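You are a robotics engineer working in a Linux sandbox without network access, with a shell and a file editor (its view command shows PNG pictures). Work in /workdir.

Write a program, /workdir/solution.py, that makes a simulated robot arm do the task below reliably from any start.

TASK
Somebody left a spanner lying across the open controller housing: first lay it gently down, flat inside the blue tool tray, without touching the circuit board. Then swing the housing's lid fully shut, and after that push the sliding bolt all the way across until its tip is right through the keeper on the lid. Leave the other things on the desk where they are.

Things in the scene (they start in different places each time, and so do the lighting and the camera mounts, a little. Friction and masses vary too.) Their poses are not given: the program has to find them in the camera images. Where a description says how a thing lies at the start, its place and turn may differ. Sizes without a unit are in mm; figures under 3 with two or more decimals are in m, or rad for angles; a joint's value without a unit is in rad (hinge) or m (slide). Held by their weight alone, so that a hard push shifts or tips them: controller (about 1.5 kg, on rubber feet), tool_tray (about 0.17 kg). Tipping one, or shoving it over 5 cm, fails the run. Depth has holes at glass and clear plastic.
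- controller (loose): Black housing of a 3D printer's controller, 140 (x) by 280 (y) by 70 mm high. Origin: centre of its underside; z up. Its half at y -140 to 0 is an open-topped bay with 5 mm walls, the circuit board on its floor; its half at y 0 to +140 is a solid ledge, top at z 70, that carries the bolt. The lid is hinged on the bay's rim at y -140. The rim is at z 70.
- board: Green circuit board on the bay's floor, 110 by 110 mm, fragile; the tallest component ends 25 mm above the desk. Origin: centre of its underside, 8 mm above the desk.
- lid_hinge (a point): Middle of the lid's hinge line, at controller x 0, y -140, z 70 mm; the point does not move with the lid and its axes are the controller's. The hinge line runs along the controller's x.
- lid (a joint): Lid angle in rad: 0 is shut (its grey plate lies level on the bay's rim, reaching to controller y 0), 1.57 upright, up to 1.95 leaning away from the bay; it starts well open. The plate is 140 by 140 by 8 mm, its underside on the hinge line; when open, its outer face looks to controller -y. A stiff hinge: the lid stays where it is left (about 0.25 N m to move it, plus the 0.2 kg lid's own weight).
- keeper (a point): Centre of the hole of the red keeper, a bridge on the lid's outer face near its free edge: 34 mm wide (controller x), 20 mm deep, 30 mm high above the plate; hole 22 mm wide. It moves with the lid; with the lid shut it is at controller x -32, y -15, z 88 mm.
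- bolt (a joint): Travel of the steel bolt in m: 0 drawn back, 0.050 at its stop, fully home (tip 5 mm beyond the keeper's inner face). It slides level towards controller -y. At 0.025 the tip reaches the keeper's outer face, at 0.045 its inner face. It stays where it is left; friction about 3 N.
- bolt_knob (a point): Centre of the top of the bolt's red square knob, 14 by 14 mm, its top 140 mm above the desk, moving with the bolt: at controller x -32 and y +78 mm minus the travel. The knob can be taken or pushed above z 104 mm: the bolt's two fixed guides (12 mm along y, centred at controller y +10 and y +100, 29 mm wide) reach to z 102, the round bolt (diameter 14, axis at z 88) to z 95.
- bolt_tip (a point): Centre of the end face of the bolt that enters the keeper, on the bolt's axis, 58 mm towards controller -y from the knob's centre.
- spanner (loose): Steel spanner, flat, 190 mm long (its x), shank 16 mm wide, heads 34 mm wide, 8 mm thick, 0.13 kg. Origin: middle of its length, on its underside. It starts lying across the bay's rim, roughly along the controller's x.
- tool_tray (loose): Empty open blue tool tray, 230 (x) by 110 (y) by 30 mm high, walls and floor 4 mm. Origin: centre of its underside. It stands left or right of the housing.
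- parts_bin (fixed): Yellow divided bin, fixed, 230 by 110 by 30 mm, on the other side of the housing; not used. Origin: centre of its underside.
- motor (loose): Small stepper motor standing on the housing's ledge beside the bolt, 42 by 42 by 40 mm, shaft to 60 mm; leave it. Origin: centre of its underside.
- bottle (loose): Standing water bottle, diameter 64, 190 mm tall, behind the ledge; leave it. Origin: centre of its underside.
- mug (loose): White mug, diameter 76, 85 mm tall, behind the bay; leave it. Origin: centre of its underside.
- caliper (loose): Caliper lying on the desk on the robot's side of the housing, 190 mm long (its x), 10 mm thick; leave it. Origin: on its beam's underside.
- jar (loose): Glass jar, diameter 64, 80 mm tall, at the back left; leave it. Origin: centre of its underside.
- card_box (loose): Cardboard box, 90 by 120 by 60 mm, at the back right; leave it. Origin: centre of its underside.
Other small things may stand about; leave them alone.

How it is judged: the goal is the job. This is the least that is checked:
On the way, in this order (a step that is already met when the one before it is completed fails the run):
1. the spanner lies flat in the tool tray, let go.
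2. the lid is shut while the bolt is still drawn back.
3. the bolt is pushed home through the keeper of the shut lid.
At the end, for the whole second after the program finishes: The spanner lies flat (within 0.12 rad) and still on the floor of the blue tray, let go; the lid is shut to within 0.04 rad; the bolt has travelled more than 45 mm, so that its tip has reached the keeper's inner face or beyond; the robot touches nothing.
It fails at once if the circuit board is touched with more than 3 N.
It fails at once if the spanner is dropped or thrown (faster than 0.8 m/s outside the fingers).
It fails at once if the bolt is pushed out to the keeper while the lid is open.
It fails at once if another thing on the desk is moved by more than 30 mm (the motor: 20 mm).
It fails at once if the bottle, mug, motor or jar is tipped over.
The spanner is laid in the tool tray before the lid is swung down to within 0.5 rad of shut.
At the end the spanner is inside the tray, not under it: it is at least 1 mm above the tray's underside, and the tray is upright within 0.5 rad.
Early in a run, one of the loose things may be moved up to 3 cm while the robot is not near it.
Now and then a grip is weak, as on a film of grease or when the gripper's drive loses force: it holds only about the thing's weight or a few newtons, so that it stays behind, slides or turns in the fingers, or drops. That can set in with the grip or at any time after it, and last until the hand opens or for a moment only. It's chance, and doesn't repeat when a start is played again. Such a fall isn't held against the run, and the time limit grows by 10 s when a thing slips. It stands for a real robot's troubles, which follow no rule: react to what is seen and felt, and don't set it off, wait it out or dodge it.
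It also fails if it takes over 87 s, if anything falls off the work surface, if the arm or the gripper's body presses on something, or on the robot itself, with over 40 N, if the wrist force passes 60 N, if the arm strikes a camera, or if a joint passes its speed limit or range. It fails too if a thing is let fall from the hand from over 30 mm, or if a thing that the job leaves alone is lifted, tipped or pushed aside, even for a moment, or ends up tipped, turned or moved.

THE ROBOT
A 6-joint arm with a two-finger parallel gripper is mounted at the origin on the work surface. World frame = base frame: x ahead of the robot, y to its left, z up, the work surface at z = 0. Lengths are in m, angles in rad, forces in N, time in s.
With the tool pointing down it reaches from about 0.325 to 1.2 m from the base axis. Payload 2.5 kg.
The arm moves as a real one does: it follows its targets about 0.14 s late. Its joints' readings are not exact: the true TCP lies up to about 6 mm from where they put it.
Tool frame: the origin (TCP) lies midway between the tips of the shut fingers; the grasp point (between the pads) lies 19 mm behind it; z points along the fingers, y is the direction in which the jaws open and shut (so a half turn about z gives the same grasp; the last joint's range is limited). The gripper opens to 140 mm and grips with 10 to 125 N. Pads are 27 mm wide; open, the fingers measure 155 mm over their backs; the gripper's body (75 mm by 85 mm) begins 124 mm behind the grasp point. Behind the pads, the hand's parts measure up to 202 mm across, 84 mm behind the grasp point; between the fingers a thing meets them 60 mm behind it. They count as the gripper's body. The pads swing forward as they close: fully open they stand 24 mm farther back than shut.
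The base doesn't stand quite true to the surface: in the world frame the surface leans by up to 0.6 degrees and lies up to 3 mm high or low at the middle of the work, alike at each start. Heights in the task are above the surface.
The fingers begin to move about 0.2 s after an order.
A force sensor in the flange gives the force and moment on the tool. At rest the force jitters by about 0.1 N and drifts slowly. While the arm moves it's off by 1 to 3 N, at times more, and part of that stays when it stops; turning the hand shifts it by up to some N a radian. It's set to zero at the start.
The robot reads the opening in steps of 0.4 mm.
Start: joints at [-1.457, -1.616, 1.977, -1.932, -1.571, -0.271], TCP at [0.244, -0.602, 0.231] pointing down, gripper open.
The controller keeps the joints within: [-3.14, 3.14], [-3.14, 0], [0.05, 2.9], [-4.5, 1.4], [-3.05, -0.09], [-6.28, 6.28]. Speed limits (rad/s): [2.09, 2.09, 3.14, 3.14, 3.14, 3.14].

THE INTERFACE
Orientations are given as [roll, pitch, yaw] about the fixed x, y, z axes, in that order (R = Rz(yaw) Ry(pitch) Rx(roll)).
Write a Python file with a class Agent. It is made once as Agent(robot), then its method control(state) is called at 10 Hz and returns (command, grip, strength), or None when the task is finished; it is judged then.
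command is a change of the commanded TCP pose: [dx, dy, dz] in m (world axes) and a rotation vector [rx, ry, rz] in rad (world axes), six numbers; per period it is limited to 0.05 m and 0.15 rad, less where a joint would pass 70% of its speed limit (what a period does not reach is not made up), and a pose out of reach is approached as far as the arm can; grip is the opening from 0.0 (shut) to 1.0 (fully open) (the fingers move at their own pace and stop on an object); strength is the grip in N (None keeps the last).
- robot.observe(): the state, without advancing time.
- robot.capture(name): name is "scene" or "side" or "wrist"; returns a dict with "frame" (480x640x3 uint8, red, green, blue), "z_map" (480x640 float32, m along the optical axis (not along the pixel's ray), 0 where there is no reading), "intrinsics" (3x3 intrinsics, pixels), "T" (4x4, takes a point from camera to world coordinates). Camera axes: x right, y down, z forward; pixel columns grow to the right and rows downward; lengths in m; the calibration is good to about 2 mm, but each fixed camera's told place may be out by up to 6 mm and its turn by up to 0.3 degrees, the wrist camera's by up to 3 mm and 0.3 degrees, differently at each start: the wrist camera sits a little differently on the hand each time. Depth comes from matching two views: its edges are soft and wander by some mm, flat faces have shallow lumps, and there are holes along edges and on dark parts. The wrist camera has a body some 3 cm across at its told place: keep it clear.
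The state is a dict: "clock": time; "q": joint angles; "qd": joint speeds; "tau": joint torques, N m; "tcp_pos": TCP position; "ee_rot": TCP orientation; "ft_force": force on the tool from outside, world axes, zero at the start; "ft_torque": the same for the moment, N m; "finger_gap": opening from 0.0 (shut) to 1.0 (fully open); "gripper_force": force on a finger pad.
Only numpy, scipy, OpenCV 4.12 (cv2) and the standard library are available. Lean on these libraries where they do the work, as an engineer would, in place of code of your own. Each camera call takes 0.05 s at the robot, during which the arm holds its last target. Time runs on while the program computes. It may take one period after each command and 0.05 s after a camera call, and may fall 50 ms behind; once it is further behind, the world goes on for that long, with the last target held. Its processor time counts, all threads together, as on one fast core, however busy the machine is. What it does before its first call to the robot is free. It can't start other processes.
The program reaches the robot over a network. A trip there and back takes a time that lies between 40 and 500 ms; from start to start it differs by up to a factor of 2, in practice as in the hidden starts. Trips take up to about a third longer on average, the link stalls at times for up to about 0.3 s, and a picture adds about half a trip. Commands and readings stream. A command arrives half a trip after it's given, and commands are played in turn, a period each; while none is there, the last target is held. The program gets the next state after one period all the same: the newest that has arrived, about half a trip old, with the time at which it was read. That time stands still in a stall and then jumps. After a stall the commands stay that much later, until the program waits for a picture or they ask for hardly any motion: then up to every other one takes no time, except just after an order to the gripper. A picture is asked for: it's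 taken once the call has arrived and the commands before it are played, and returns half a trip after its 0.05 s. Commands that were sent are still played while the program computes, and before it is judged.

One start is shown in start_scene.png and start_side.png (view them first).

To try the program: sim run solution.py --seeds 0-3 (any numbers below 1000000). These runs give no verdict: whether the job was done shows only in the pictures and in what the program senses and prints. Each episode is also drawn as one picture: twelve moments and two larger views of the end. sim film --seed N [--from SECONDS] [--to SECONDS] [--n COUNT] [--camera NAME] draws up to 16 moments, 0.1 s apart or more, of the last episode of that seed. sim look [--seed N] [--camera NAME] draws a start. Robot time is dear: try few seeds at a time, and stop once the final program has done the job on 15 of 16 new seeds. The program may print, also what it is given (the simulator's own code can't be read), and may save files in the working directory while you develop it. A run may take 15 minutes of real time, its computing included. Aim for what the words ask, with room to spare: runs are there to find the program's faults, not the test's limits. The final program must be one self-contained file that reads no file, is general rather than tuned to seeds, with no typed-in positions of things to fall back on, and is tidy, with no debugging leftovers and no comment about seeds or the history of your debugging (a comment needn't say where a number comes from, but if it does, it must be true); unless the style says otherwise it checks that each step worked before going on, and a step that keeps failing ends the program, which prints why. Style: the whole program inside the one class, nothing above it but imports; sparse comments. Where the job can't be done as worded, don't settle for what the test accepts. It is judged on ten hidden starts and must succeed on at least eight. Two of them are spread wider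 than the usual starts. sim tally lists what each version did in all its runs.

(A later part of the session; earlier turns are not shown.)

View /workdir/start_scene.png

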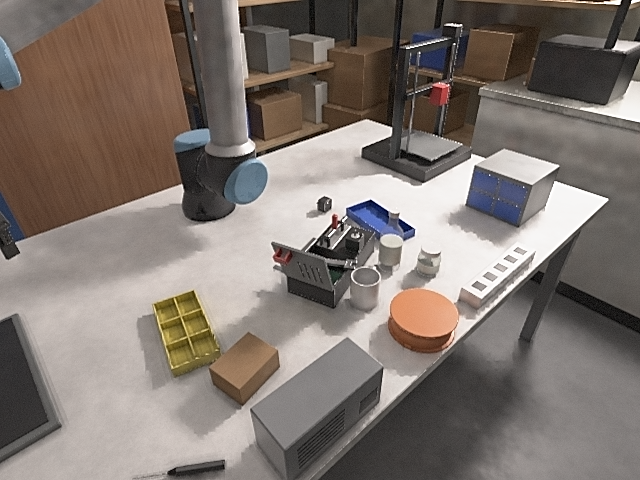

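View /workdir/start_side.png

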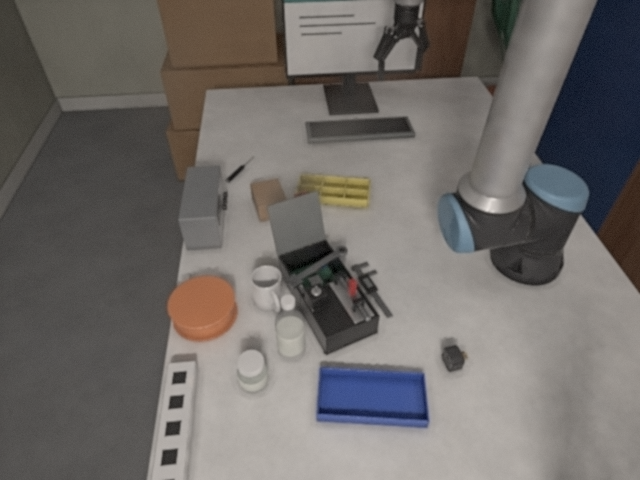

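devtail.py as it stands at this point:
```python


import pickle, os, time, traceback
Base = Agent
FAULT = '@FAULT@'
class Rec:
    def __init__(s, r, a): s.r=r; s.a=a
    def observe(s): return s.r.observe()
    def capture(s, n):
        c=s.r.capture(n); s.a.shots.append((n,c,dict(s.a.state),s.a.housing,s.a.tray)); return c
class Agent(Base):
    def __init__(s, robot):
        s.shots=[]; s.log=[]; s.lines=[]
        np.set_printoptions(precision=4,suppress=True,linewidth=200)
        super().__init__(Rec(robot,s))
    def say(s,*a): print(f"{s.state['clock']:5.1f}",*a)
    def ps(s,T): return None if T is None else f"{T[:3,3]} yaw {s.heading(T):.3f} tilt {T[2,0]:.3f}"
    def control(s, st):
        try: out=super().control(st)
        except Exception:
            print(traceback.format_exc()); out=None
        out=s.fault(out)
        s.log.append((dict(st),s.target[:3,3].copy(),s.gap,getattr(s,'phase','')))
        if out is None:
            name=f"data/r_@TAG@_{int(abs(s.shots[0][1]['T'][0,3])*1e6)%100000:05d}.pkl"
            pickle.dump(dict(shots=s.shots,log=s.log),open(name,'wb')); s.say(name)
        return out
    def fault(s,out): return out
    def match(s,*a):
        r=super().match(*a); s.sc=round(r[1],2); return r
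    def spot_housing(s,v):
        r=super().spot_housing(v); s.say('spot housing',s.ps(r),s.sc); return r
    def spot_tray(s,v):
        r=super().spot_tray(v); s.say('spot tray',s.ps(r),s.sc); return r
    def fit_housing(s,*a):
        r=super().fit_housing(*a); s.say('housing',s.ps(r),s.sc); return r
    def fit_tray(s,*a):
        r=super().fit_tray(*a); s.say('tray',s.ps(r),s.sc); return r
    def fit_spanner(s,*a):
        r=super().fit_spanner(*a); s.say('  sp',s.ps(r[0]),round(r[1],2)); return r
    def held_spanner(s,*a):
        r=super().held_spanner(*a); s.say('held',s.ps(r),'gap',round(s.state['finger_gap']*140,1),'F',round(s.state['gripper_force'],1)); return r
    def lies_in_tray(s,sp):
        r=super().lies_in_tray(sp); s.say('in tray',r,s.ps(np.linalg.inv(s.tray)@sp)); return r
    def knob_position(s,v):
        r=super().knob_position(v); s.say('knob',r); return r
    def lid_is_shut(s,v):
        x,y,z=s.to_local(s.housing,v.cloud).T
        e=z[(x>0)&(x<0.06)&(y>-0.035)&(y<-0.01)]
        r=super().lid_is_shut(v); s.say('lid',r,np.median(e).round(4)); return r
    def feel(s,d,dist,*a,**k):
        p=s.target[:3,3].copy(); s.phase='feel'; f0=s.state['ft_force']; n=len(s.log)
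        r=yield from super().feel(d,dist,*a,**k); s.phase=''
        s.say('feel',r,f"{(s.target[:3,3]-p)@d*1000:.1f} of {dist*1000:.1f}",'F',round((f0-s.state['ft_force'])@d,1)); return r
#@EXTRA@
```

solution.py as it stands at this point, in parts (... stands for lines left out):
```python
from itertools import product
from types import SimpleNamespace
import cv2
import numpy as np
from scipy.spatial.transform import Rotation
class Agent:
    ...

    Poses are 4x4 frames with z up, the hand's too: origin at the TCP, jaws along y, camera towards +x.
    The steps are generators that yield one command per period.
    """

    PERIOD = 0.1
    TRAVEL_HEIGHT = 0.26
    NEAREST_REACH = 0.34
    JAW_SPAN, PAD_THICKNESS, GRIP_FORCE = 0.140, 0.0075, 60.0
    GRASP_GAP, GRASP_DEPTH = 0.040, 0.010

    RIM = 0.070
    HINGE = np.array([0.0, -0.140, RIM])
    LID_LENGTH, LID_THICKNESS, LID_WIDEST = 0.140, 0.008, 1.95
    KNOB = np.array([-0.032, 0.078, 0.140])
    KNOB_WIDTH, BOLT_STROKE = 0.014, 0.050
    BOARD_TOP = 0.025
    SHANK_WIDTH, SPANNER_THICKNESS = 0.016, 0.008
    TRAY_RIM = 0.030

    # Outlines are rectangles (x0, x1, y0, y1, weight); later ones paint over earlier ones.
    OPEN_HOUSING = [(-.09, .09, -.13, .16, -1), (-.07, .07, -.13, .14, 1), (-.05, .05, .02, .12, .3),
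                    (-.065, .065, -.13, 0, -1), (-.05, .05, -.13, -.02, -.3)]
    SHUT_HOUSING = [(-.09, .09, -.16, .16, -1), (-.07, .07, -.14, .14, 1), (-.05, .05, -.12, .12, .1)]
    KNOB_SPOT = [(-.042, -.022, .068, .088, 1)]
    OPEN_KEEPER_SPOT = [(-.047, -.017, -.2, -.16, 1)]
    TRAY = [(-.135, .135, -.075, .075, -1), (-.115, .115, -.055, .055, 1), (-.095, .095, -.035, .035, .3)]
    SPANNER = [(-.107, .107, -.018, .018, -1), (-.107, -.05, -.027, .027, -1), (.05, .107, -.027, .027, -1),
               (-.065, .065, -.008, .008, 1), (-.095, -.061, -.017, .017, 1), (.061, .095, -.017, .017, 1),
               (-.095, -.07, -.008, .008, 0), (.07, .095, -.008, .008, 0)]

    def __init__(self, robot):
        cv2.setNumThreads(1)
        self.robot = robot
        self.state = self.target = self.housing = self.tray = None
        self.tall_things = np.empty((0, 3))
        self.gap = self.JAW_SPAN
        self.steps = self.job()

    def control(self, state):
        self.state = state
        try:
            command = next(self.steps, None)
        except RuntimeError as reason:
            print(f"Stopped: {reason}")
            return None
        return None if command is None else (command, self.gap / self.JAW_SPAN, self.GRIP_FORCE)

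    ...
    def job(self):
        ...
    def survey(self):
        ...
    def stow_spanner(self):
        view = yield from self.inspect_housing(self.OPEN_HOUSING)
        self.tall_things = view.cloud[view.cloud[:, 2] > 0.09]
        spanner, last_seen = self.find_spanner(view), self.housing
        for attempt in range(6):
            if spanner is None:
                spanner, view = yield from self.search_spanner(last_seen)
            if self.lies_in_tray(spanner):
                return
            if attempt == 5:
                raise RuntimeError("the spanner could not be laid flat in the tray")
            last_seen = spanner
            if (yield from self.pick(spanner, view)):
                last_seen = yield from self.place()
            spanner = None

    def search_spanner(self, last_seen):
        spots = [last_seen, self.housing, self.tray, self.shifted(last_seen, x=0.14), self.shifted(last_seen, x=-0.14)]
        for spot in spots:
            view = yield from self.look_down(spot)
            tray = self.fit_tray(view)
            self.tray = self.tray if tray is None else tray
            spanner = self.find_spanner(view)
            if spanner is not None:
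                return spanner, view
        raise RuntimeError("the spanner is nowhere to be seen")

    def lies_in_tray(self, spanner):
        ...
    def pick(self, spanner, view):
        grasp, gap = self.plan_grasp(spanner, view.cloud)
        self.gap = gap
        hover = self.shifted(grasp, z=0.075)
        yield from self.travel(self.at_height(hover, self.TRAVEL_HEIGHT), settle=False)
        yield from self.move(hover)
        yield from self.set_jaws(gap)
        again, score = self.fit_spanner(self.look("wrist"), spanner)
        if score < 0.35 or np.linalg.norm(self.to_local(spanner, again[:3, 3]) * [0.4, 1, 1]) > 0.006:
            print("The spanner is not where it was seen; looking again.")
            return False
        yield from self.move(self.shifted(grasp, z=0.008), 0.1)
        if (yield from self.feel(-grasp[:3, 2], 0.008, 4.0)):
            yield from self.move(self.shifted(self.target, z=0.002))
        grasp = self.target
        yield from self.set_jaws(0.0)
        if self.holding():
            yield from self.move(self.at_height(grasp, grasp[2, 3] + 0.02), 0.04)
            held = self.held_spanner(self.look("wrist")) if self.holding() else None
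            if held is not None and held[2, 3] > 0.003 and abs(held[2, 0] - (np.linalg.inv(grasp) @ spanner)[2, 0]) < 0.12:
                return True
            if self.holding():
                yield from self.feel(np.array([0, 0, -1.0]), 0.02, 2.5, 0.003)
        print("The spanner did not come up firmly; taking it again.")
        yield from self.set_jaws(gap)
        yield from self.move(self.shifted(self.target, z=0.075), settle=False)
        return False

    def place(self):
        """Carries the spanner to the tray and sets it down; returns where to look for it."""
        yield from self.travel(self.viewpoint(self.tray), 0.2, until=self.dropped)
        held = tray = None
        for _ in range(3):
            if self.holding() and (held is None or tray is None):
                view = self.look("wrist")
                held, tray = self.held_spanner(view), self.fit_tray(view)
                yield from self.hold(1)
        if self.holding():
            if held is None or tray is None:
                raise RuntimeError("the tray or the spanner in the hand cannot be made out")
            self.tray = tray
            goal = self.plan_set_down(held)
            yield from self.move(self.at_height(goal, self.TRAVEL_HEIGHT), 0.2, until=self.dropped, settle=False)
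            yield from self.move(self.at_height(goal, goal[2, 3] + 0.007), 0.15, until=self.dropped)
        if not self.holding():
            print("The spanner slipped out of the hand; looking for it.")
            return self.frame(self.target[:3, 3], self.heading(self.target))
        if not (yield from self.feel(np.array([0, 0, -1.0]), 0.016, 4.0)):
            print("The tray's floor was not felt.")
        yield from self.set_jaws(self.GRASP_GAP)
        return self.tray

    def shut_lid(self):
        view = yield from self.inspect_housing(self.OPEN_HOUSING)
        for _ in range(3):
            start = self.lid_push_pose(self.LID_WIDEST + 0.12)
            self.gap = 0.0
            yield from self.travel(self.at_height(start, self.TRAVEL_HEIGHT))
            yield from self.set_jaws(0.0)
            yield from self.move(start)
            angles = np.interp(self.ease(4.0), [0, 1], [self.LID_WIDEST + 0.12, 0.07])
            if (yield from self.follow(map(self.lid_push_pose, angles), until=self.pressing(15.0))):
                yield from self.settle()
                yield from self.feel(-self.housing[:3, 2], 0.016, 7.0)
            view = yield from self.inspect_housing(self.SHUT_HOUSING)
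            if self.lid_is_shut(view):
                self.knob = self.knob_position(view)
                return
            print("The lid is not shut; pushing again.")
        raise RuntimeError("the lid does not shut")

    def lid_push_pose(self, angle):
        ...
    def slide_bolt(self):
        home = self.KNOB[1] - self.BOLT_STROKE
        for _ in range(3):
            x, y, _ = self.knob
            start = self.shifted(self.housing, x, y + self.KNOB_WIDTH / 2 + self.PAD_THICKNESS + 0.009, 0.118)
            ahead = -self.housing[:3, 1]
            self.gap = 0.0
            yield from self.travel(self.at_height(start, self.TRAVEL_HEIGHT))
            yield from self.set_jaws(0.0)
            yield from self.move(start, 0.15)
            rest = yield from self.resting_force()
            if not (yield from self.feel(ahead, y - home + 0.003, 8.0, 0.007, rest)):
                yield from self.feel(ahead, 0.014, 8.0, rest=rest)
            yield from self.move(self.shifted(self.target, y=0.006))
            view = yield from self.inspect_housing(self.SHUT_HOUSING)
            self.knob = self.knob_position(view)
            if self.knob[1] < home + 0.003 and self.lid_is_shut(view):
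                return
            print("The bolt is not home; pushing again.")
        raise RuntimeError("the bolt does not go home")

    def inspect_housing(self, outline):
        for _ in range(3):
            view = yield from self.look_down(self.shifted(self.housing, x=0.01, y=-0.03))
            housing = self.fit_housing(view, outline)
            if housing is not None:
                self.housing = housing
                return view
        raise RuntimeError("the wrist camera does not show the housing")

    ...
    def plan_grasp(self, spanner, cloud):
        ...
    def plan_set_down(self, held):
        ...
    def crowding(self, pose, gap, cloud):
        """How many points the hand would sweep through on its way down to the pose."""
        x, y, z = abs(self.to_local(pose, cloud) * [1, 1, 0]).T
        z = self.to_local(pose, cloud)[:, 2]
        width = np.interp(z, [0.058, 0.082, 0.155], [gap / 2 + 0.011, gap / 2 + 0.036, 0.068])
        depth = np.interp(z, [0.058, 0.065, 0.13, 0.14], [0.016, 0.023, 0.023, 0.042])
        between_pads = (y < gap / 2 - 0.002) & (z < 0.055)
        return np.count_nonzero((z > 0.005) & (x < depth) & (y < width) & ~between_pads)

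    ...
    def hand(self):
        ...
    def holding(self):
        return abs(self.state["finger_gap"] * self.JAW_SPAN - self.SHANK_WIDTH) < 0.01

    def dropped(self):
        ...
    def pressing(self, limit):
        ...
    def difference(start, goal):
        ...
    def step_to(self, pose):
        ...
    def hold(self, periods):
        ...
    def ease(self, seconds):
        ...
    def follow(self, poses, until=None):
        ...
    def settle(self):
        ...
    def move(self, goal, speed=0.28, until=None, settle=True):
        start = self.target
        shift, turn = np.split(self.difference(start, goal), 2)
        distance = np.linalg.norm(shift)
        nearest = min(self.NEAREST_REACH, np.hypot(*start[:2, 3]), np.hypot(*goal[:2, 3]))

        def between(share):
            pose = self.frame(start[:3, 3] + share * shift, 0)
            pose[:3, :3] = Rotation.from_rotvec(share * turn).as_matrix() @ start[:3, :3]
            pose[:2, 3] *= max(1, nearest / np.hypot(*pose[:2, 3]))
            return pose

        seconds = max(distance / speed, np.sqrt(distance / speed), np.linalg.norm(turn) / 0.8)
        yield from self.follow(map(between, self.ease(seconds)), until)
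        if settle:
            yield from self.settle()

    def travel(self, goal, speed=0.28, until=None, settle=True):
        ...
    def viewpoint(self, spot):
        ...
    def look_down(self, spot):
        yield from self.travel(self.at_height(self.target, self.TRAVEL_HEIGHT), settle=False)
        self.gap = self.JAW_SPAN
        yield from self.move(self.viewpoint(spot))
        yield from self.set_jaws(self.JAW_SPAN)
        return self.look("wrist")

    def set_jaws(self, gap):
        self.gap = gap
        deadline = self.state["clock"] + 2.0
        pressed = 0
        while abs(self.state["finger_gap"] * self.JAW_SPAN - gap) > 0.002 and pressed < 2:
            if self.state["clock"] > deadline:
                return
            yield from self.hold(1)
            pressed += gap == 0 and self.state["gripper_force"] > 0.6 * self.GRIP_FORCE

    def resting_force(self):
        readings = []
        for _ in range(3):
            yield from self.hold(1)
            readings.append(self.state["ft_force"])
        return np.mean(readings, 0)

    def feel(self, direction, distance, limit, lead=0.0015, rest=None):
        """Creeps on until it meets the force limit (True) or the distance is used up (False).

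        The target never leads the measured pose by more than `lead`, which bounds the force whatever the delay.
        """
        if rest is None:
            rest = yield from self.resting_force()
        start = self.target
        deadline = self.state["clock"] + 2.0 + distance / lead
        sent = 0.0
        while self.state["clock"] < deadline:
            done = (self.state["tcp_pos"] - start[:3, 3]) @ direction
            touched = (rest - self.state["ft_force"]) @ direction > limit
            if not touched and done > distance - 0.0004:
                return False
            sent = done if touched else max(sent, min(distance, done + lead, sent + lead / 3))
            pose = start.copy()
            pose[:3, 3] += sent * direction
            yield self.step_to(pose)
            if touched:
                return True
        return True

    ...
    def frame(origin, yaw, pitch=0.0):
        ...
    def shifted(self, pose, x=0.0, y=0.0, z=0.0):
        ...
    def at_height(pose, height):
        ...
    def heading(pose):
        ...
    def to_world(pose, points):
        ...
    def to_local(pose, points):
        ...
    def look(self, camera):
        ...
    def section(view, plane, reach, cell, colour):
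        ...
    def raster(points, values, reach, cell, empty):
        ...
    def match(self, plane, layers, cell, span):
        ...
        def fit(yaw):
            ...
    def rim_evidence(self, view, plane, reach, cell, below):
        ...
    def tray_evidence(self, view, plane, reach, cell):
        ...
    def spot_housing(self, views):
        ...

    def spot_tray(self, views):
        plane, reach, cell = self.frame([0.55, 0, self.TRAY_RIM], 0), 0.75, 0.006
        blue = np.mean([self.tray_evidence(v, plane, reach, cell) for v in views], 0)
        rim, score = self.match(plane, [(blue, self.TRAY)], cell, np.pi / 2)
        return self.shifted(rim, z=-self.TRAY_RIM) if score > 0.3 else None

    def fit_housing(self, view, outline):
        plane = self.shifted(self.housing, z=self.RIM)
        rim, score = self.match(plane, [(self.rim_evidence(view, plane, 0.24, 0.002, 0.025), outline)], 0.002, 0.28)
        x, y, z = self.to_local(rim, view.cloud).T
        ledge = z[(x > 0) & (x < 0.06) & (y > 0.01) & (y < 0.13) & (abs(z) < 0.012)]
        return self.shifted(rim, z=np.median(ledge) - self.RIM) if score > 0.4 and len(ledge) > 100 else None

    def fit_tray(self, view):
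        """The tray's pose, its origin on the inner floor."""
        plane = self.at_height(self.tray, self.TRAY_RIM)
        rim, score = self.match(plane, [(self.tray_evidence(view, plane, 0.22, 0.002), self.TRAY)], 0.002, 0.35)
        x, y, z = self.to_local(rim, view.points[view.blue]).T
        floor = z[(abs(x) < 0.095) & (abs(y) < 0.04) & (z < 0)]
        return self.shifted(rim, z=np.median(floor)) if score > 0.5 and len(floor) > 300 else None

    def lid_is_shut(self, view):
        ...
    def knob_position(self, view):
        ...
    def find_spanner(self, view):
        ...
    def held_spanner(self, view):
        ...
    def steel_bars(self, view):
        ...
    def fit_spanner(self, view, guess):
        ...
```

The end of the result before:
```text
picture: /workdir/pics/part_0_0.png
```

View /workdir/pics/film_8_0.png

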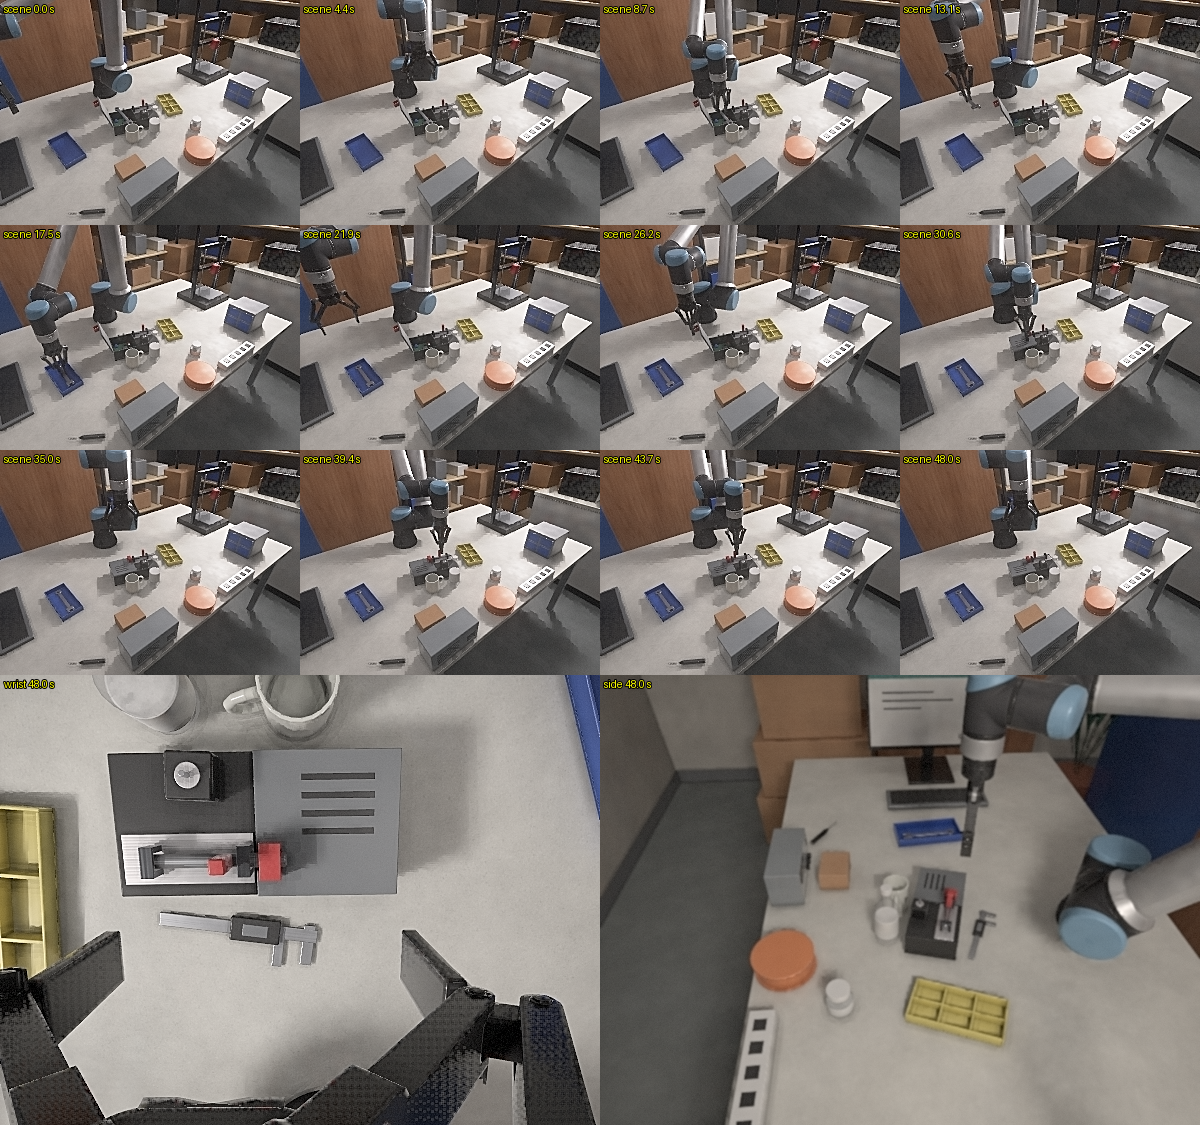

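```bash
cd /workdir; cat > off.py <<'E'
import pickle,time,numpy as np,cv2,glob,sys
from solution import Agent,Rotation
np.set_printoptions(precision=4,suppress=True,linewidth=200)
class R:
    def capture(s,n): return s.c
rb=R();A=Agent(rb)
def ps(T): return None if T is None else f"{T[:3,3]} yaw {A.heading(T):.3f} tilt {T[2,0]:.3f}"
def load(shot):
    n,c,st,H,T=shot; rb.c=c;A.state=st;A.housing=H;A.tray=T; return A.look(n)
E
cat > t2.py <<'E'
from off import *
ims=[]
for f in sorted(glob.glob('data/r_a_*')):
    d=pickle.load(open(f,'rb'))
    for i in (2,6):
        v=load(d['shots'][i]); S=A.find_spanner(v)
        n=220;cell=0.0005
        grid = np.array([[cell, 0, -n * cell], [0, cell, -70 * cell], [0, 0, 0], [0, 0, 1]])
        warp = v.lens @ (np.linalg.inv(v.pose) @ S)[:3] @ grid
        im=cv2.warpPerspective(rb.c['frame'][...,::-1].copy(),warp,(441,141),flags=cv2.INTER_LINEAR|cv2.WARP_INVERSE_MAP)
        valid,steel,h=A.section(v,S,0.11,cell,v.steel)
        e=(valid*np.where(steel&(abs(h)<0.0045),1,-1)*127+128).astype(np.uint8)[150:291]
        im=np.hstack([im,cv2.cvtColor(e,cv2.COLOR_GRAY2BGR)])
        im=cv2.resize(im,None,fx=2,fy=2)
        for k in (-95,-60,0,60,95):
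            for o in (0,882): cv2.line(im,(440+k*4+o,0),(440+k*4+o,281),(0,0,255))
        for k in (-17,-8,8,17): cv2.line(im,(0,140+k*4),(1763,140+k*4),(0,200,0))
        ims.append(im)
cv2.imwrite('m.png',np.vstack(ims))
E
python3 t2.py
```

View /workdir/m.png

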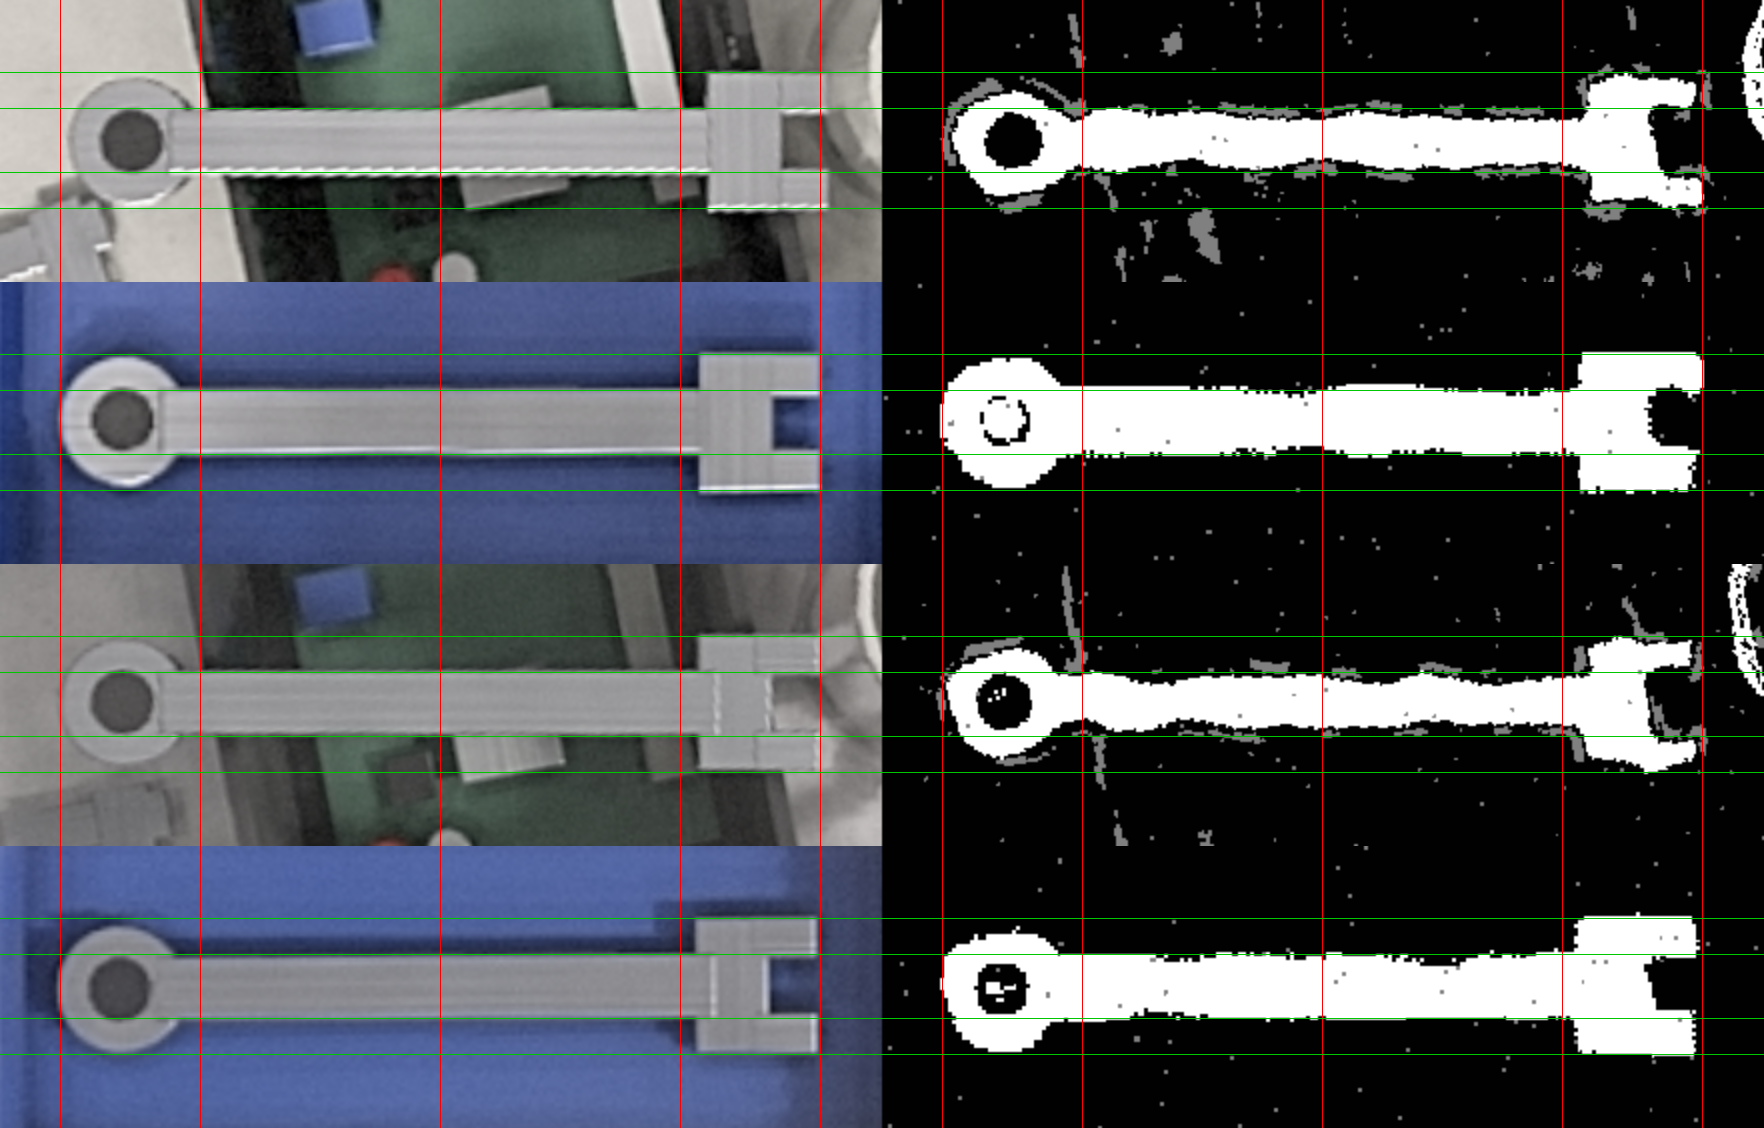

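```bash
cd /workdir; python3 - <<'E'
s=open('solution.py').read()
def rep(a,b):
    global s
    assert s.count(a)==1,(s.count(a),a)
    s=s.replace(a,b)
a=s.index("    SPANNER = ["); b=s.index("    def __init__")
s=s[:a]+'''    SPANNER = [(-.107, .107, -.018, .018, -1), (-.107, -.055, -.027, .027, -1), (.055, .107, -.027, .027, -1),
               (-.107, -.095, -.015, .015, -3), (.095, .107, -.015, .015, -3),
               (-.095, -.064, -.017, .017, 0), (.064, .095, -.017, .017, 0),
               (-.093, -.067, -.014, .014, 3), (.067, .093, -.014, .014, 3),
               (-.093, .093, -.007, .007, 0), (-.07, .07, -.008, .008, 1)]

'''+s[b:]
rep("    JAW_SPAN, PAD_THICKNESS, GRIP_FORCE = 0.140, 0.0075, 60.0\n","    JAW_SPAN, PAD_THICKNESS, SENSOR_LEVER = 0.140, 0.0075, 0.3\n    FIRM_GRIP, LIGHT_GRIP = 50.0, 10.0\n")
rep("        self.gap = self.JAW_SPAN\n        self.steps","        self.gap, self.strength = self.JAW_SPAN, self.FIRM_GRIP\n        self.steps")
rep("self.gap / self.JAW_SPAN, self.GRIP_FORCE)","self.gap / self.JAW_SPAN, self.strength)")
rep("0.6 * self.GRIP_FORCE","0.6 * self.strength")
rep('''        self.state = self.target = self.housing = self.tray = None
''','''        self.state = self.target = self.housing = self.tray = self.knob = None
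''')
# housing / tray refresh
rep('''        self.tall_things = view.cloud[view.cloud[:, 2] > 0.09]
        spanner, last_seen''','''        spanner, last_seen''')
rep('''            tray = self.fit_tray(view)
            self.tray = self.tray if tray is None else tray
''','''            self.update_tray(view)
            self.update_housing(view, self.OPEN_HOUSING)
''')
rep('''            housing = self.fit_housing(view, outline)
            if housing is not None:
                self.housing = housing
                return view
''','''            if self.update_housing(view, outline):
                return view
''')
rep('''    def fit_housing(self, view, outline):''','''    def update_housing(self, view, outline):''')
rep('''        return self.shifted(rim, z=np.median(ledge) - self.RIM) if score > 0.4 and len(ledge) > 100 else None
''','''        if score < 0.5 or len(ledge) < 100:
            return False
        self.housing = self.shifted(rim, z=np.median(ledge) - self.RIM)
        self.tall_things = view.cloud[view.cloud[:, 2] > 0.09]
        return True
''')
rep('''    def fit_tray(self, view):
        """The tray's pose, its origin on the inner floor."""
''','''    def update_tray(self, view):
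        """Refits the tray's pose, with the origin on its inner floor."""
''')
rep('''        return self.shifted(rim, z=np.median(floor)) if score > 0.5 and len(floor) > 300 else None
''','''        if score < 0.45 or len(floor) < 300:
            return False
        self.tray = self.shifted(rim, z=np.median(floor))
        return True
''')
a=s.index("    def place(self):"); b=s.index("    def shut_lid")
s=s[:a]+'''    def place(self):
        """Carries the spanner to the tray and sets it down; returns where to look for it."""
        for _ in range(3):
            yield from self.travel(self.viewpoint(self.tray), 0.2, until=self.dropped)
            if self.dropped():
                break
            view = self.look("wrist")
            held = self.held_spanner(view)
            if self.update_tray(view) and held is not None:
                goal = self.plan_set_down(held)
                yield from self.move(self.at_height(goal, self.TRAVEL_HEIGHT), 0.2, until=self.dropped, settle=False)
                yield from self.move(self.at_height(goal, goal[2, 3] + 0.005), 0.15, until=self.dropped)
                break
        else:
            raise RuntimeError("the tray or the spanner in the hand cannot be made out")
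        if self.dropped():
            print("The spanner slipped out of the hand; looking for it.")
            return self.frame(self.target[:3, 3], self.heading(self.target))
        yield from self.feel(self.DOWN, 0.014, 2.5)
        yield from self.set_jaws(self.GRASP_GAP)
        return self.tray

'''+s[b:]
rep("    NEAREST_REACH = 0.34\n","    NEAREST_REACH = 0.34\n    DOWN = np.array([0.0, 0.0, -1.0])\n")
rep("np.array([0, 0, -1.0]), 0.02, 2.5, 0.003","self.DOWN, 0.02, 2.5, 0.003")
rep("[self.LID_WIDEST + 0.12, 0.07]","[self.LID_WIDEST + 0.12, 0.045]")
rep("yield from self.feel(-self.housing[:3, 2], 0.016, 7.0)","yield from self.feel(self.DOWN, 0.013, 4.0)")
rep('''            rest = yield from self.resting_force()
            if not (yield from self.feel(ahead, y - home + 0.003, 8.0, 0.007, rest)):
                yield from self.feel(ahead, 0.014, 8.0, rest=rest)
''','''            # The housing slides at little more than the bolt's friction, so the stop is felt as a step above that.
            if not (yield from self.feel(ahead, y - home + 0.004, 7.0, 0.007)):
                yield from self.feel(ahead, 0.009, 1.0)
''')
rep('''        return abs(self.state["finger_gap"] * self.JAW_SPAN - self.SHANK_WIDTH) < 0.01
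''','''        return 0.002 < self.state["finger_gap"] * self.JAW_SPAN < self.GRASP_GAP - 0.003
''')
a=s.index("    def resting_force"); b=s.index("        start = self.target\n        deadline")
s=s[:a]+'''    def load(self):
        """Force on the fingertips; sideways it is taken from the moment, which is far less noisy."""
        moment = self.state["ft_torque"] / self.SENSOR_LEVER
        return np.array([-moment[1], moment[0], self.state["ft_force"][2]])

    def feel(self, direction, distance, limit, lead=0.0012):
        """Creeps on until the resistance has grown by `limit` (True) or the distance is used up (False).

        The target never leads the measured pose by more than `lead`, which bounds the force whatever the delay.
        """
        rest = np.zeros(3)
        for _ in range(3):
            yield from self.hold(1)
            rest += self.load() / 3
'''+s[b:]
rep('(rest - self.state["ft_force"]) @ direction','(rest - self.load()) @ direction')
rep('''        x, y, z = abs(self.to_local(pose, cloud) * [1, 1, 0]).T
        z = self.to_local(pose, cloud)[:, 2]
''','''        x, y, z = self.to_local(pose, cloud).T
''')
rep("between_pads = (y < gap","between_pads = (abs(y) < gap")
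rep("(x < depth) & (y < width)","(abs(x) < depth) & (abs(y) < width)")
rep("    SHANK_WIDTH, SPANNER_THICKNESS = 0.016, 0.008","    SPANNER_THICKNESS = 0.008")
open('solution.py','w').write(s)
s=open('devtail.py').read()
rep('''    def fit_housing(s,*a):
        r=super().fit_housing(*a); s.say('housing',s.ps(r),s.sc); return r
    def fit_tray(s,*a):
        r=super().fit_tray(*a); s.say('tray',s.ps(r),s.sc); return r''','''    def update_housing(s,*a):
        r=super().update_housing(*a); s.say('housing',r and s.ps(s.housing),s.sc); return r
    def update_tray(s,*a):
        r=super().update_tray(*a); s.say('tray',r and s.ps(s.tray),s.sc); return r''')
rep("f0=s.state['ft_force']","f0=s.load()")
rep("(f0-s.state['ft_force'])","(f0-s.load())")
open('devtail.py','w').write(s)
E
cat > t3.py <<'E'
from off import *
for f in sorted(glob.glob(sys.argv[1])):
    d=pickle.load(open(f,'rb'))
    if 'shots' in d: shots=d['shots'][2:]
    else: shots=[('wrist',d[n],d[n]['st'],None,None) for n in ('w0','w1','w2','w3')]
    for i,sh in enumerate(shots):
        v=load(sh); fits=[A.fit_spanner(v,b) for b in A.steel_bars(v)]
        print(f[5:],i,' | '.join(f"{s:.2f} {S[:3,3].round(3)}" for S,s in fits))
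E
python3 t3.py 'data/r_a*'; python3 t3.py 'data/p1_*'
```

```text
r_a_17310.pkl 0 0.79 [ 0.412 -0.09   0.076] | 0.79 [ 0.412 -0.09   0.076] | 0.79 [ 0.412 -0.09   0.076] | 0.37 [ 0.475 -0.064  0.073] | 0.34 [0.453 0.021 0.07 ]
r_a_17310.pkl 1 0.74 [ 0.413 -0.09   0.077] | 0.74 [ 0.414 -0.09   0.077] | 0.73 [ 0.413 -0.09   0.077] | 0.27 [ 0.404 -0.215  0.199] | 0.31 [ 0.414 -0.049  0.082]
r_a_17310.pkl 2 0.48 [ 0.416 -0.093  0.096] | 0.48 [ 0.415 -0.093  0.096] | 0.29 [ 0.499 -0.085  0.042] | 0.25 [0.475 0.055 0.07 ]
r_a_17310.pkl 3 0.53 [ 0.229 -0.752  0.016] | 0.49 [ 0.447 -0.642  0.016] | 0.18 [ 0.387 -0.612 -0.004] | 0.47 [ 0.447 -0.642  0.017] | 0.40 [ 0.533 -0.726  0.016]
r_a_17310.pkl 4 0.56 [ 0.445 -0.644  0.017] | 0.92 [ 0.407 -0.457  0.01 ] | 0.48 [ 0.346 -0.754  0.016] | 0.47 [ 0.344 -0.754  0.015] | 0.34 [ 0.533 -0.659  0.014]
r_a_17310.pkl 5 0.42 [ 0.299 -0.05   0.009] | 0.33 [ 0.425 -0.03   0.068] | 0.42 [0.428 0.03  0.093] | 0.42 [ 0.304 -0.049  0.008] | 0.32 [0.349 0.06  0.004]
r_a_17310.pkl 6 0.27 [0.355 0.08  0.003] | 0.35 [0.428 0.029 0.094] | 0.39 [ 0.42  -0.007  0.092] | 0.45 [ 0.471 -0.139  0.076] | 0.20 [ 0.502  0.167 -0.002]
r_a_17310.pkl 7 0.31 [0.33  0.024 0.004] | 0.30 [0.328 0.02  0.004] | 0.26 [0.34  0.04  0.006] | 0.47 [ 0.471 -0.147  0.076] | 0.34 [ 0.408 -0.007  0.09 ]
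r_a_20478.pkl 0 0.76 [ 0.418 -0.104  0.076] | 0.77 [ 0.417 -0.105  0.076] | 0.26 [ 0.356  0.002 -0.002] | 0.26 [ 0.356  0.003 -0.002] | 0.76 [ 0.419 -0.104  0.076]
r_a_20478.pkl 1 0.67 [ 0.42  -0.104  0.077] | 0.68 [ 0.42  -0.104  0.077] | 0.67 [ 0.42  -0.105  0.077] | 0.36 [0.428 0.002 0.09 ] | 0.34 [0.427 0.001 0.089]
r_a_20478.pkl 2 0.46 [ 0.421 -0.104  0.096] | 0.46 [ 0.421 -0.104  0.096] | 0.25 [ 0.494 -0.108  0.09 ] | 0.27 [ 0.487 -0.17   0.057] | 0.15 [ 0.456 -0.016  0.003]
r_a_20478.pkl 3 0.52 [ 0.445 -0.641  0.018] | 0.54 [ 0.447 -0.753  0.018] | 0.48 [ 0.338 -0.752  0.018] | 0.48 [ 0.338 -0.752  0.018] | 0.52 [ 0.445 -0.641  0.018]
r_a_20478.pkl 4 0.93 [ 0.568 -0.446  0.012] | 0.26 [ 0.696 -0.383  0.   ] | 0.40 [ 0.458 -0.753  0.018] | 0.50 [ 0.532 -0.681  0.018] | 0.93 [ 0.57  -0.446  0.012]
r_a_20478.pkl 5 0.36 [0.335 0.012 0.004] | 0.37 [ 0.49  -0.204  0.009] | 0.37 [0.426 0.016 0.094] | 0.37 [ 0.489 -0.205  0.009] | 0.42 [0.427 0.019 0.093]
r_a_20478.pkl 6 0.23 [ 0.321 -0.083  0.01 ] | 0.41 [0.433 0.048 0.093] | 0.39 [0.426 0.012 0.093]
r_a_20478.pkl 7 0.20 [ 0.344 -0.043 -0.001] | 0.21 [0.341 0.073 0.003] | 0.39 [0.422 0.009 0.098]
p1_1.pkl 0 0.78 [ 0.412 -0.09   0.076] | 0.79 [ 0.412 -0.09   0.076] | 0.78 [ 0.412 -0.09   0.076] | 0.41 [ 0.423 -0.01   0.09 ] | 0.38 [ 0.482 -0.061  0.072]
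p1_1.pkl 1 0.70 [ 0.415 -0.089  0.076] | 0.70 [ 0.415 -0.089  0.076] | 0.70 [ 0.414 -0.09   0.076] | 0.22 [0.367 0.114 0.004] | 0.40 [0.434 0.05  0.093]
p1_1.pkl 2 0.55 [ 0.415 -0.089  0.077] | 0.55 [ 0.415 -0.089  0.077] | 0.27 [ 0.371 -0.2    0.195] | 0.27 [0.437 0.049 0.091] | 0.55 [ 0.415 -0.089  0.077]
p1_1.pkl 3 0.48 [ 0.399 -0.642  0.017] | 0.47 [ 0.398 -0.643  0.017] | 0.48 [ 0.398 -0.642  0.017] | 0.48 [ 0.396 -0.643  0.017] | 0.30 [ 0.259 -0.739  0.028]
p1_2.pkl 0 0.80 [ 0.537 -0.134  0.078] | 0.79 [ 0.537 -0.134  0.078] | 0.45 [ 0.531 -0.136  0.079] | 0.79 [ 0.538 -0.134  0.078] | 0.38 [ 0.499 -0.067  0.073]
p1_2.pkl 1 0.72 [ 0.537 -0.135  0.079] | 0.72 [ 0.537 -0.134  0.079] | 0.73 [ 0.537 -0.135  0.079] | 0.00 [0.524 0.028 0.001] | 0.72 [ 0.537 -0.134  0.078]
p1_2.pkl 2 0.61 [ 0.539 -0.134  0.079] | 0.61 [ 0.539 -0.134  0.079] | 0.62 [ 0.538 -0.135  0.079] | 0.33 [ 0.562 -0.245  0.203] | 0.36 [ 0.493 -0.037 -0.007]
p1_2.pkl 3 0.52 [ 0.444 -0.64   0.018] | 0.49 [ 0.377 -0.64   0.017] | 0.52 [ 0.444 -0.64   0.018] | 0.49 [ 0.444 -0.641  0.017]
p1_3.pkl 0 0.80 [ 0.419 -0.104  0.076] | 0.81 [ 0.418 -0.104  0.076] | 0.80 [ 0.418 -0.104  0.076] | 0.25 [ 0.355  0.    -0.002] | 0.17 [ 0.358  0.011 -0.001]
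p1_3.pkl 1 0.62 [ 0.419 -0.103  0.077] | 0.63 [ 0.419 -0.104  0.077] | 0.63 [ 0.419 -0.103  0.077] | 0.42 [0.427 0.015 0.093] | 0.18 [0.353 0.118 0.001]
p1_3.pkl 2 0.54 [ 0.42  -0.104  0.077] | 0.54 [ 0.42  -0.104  0.077] | 0.38 [ 0.441 -0.002  0.071] | 0.54 [ 0.419 -0.103  0.077] | 0.55 [ 0.456 -0.194  0.134]
p1_3.pkl 3 0.45 [ 0.449 -0.638  0.018] | 0.00 [ 0.326 -0.673  0.018] | 0.37 [ 0.534 -0.722  0.018] | 0.37 [ 0.534 -0.721  0.018] | 0.44 [ 0.449 -0.638  0.018]
p1_4.pkl 0 0.79 [0.488 0.002 0.075] | 0.79 [0.487 0.003 0.075] | 0.78 [0.488 0.002 0.075] | 0.25 [ 0.457 -0.091 -0.004] | 0.35 [0.441 0.133 0.107]
p1_4.pkl 1 0.73 [0.489 0.003 0.075] | 0.73 [0.489 0.003 0.075] | 0.73 [0.489 0.003 0.075] | 0.38 [0.456 0.085 0.089] | 0.40 [0.455 0.083 0.085]
p1_4.pkl 2 0.48 [0.488 0.004 0.076] | 0.48 [0.488 0.004 0.076] | 0.00 [ 0.361 -0.036  0.014] | 0.28 [ 0.488 -0.092  0.203] | 0.24 [0.455 0.151 0.089]
p1_4.pkl 3 0.54 [ 0.446 -0.641  0.017] | 0.52 [ 0.449 -0.641  0.017] | 0.53 [ 0.446 -0.641  0.017] | 0.41 [ 0.532 -0.641  0.007] | 0.13 [ 0.343 -0.417 -0.002]
p1_5.pkl 0 0.76 [ 0.605 -0.153  0.076] | 0.77 [ 0.606 -0.154  0.076] | 0.76 [ 0.605 -0.153  0.076] | 0.00 [ 0.492 -0.436 -0.002] | 0.45 [0.528 0.    0.005]
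p1_5.pkl 1 0.73 [ 0.609 -0.155  0.077] | 0.71 [ 0.607 -0.155  0.077] | 0.00 [ 0.494 -0.437 -0.002] | 0.72 [ 0.608 -0.155  0.077] | 0.00 [ 0.502 -0.44  -0.002]
p1_5.pkl 2 0.54 [ 0.607 -0.153  0.077] | 0.54 [ 0.607 -0.153  0.077] | 0.54 [ 0.607 -0.153  0.077]
p1_5.pkl 3
```

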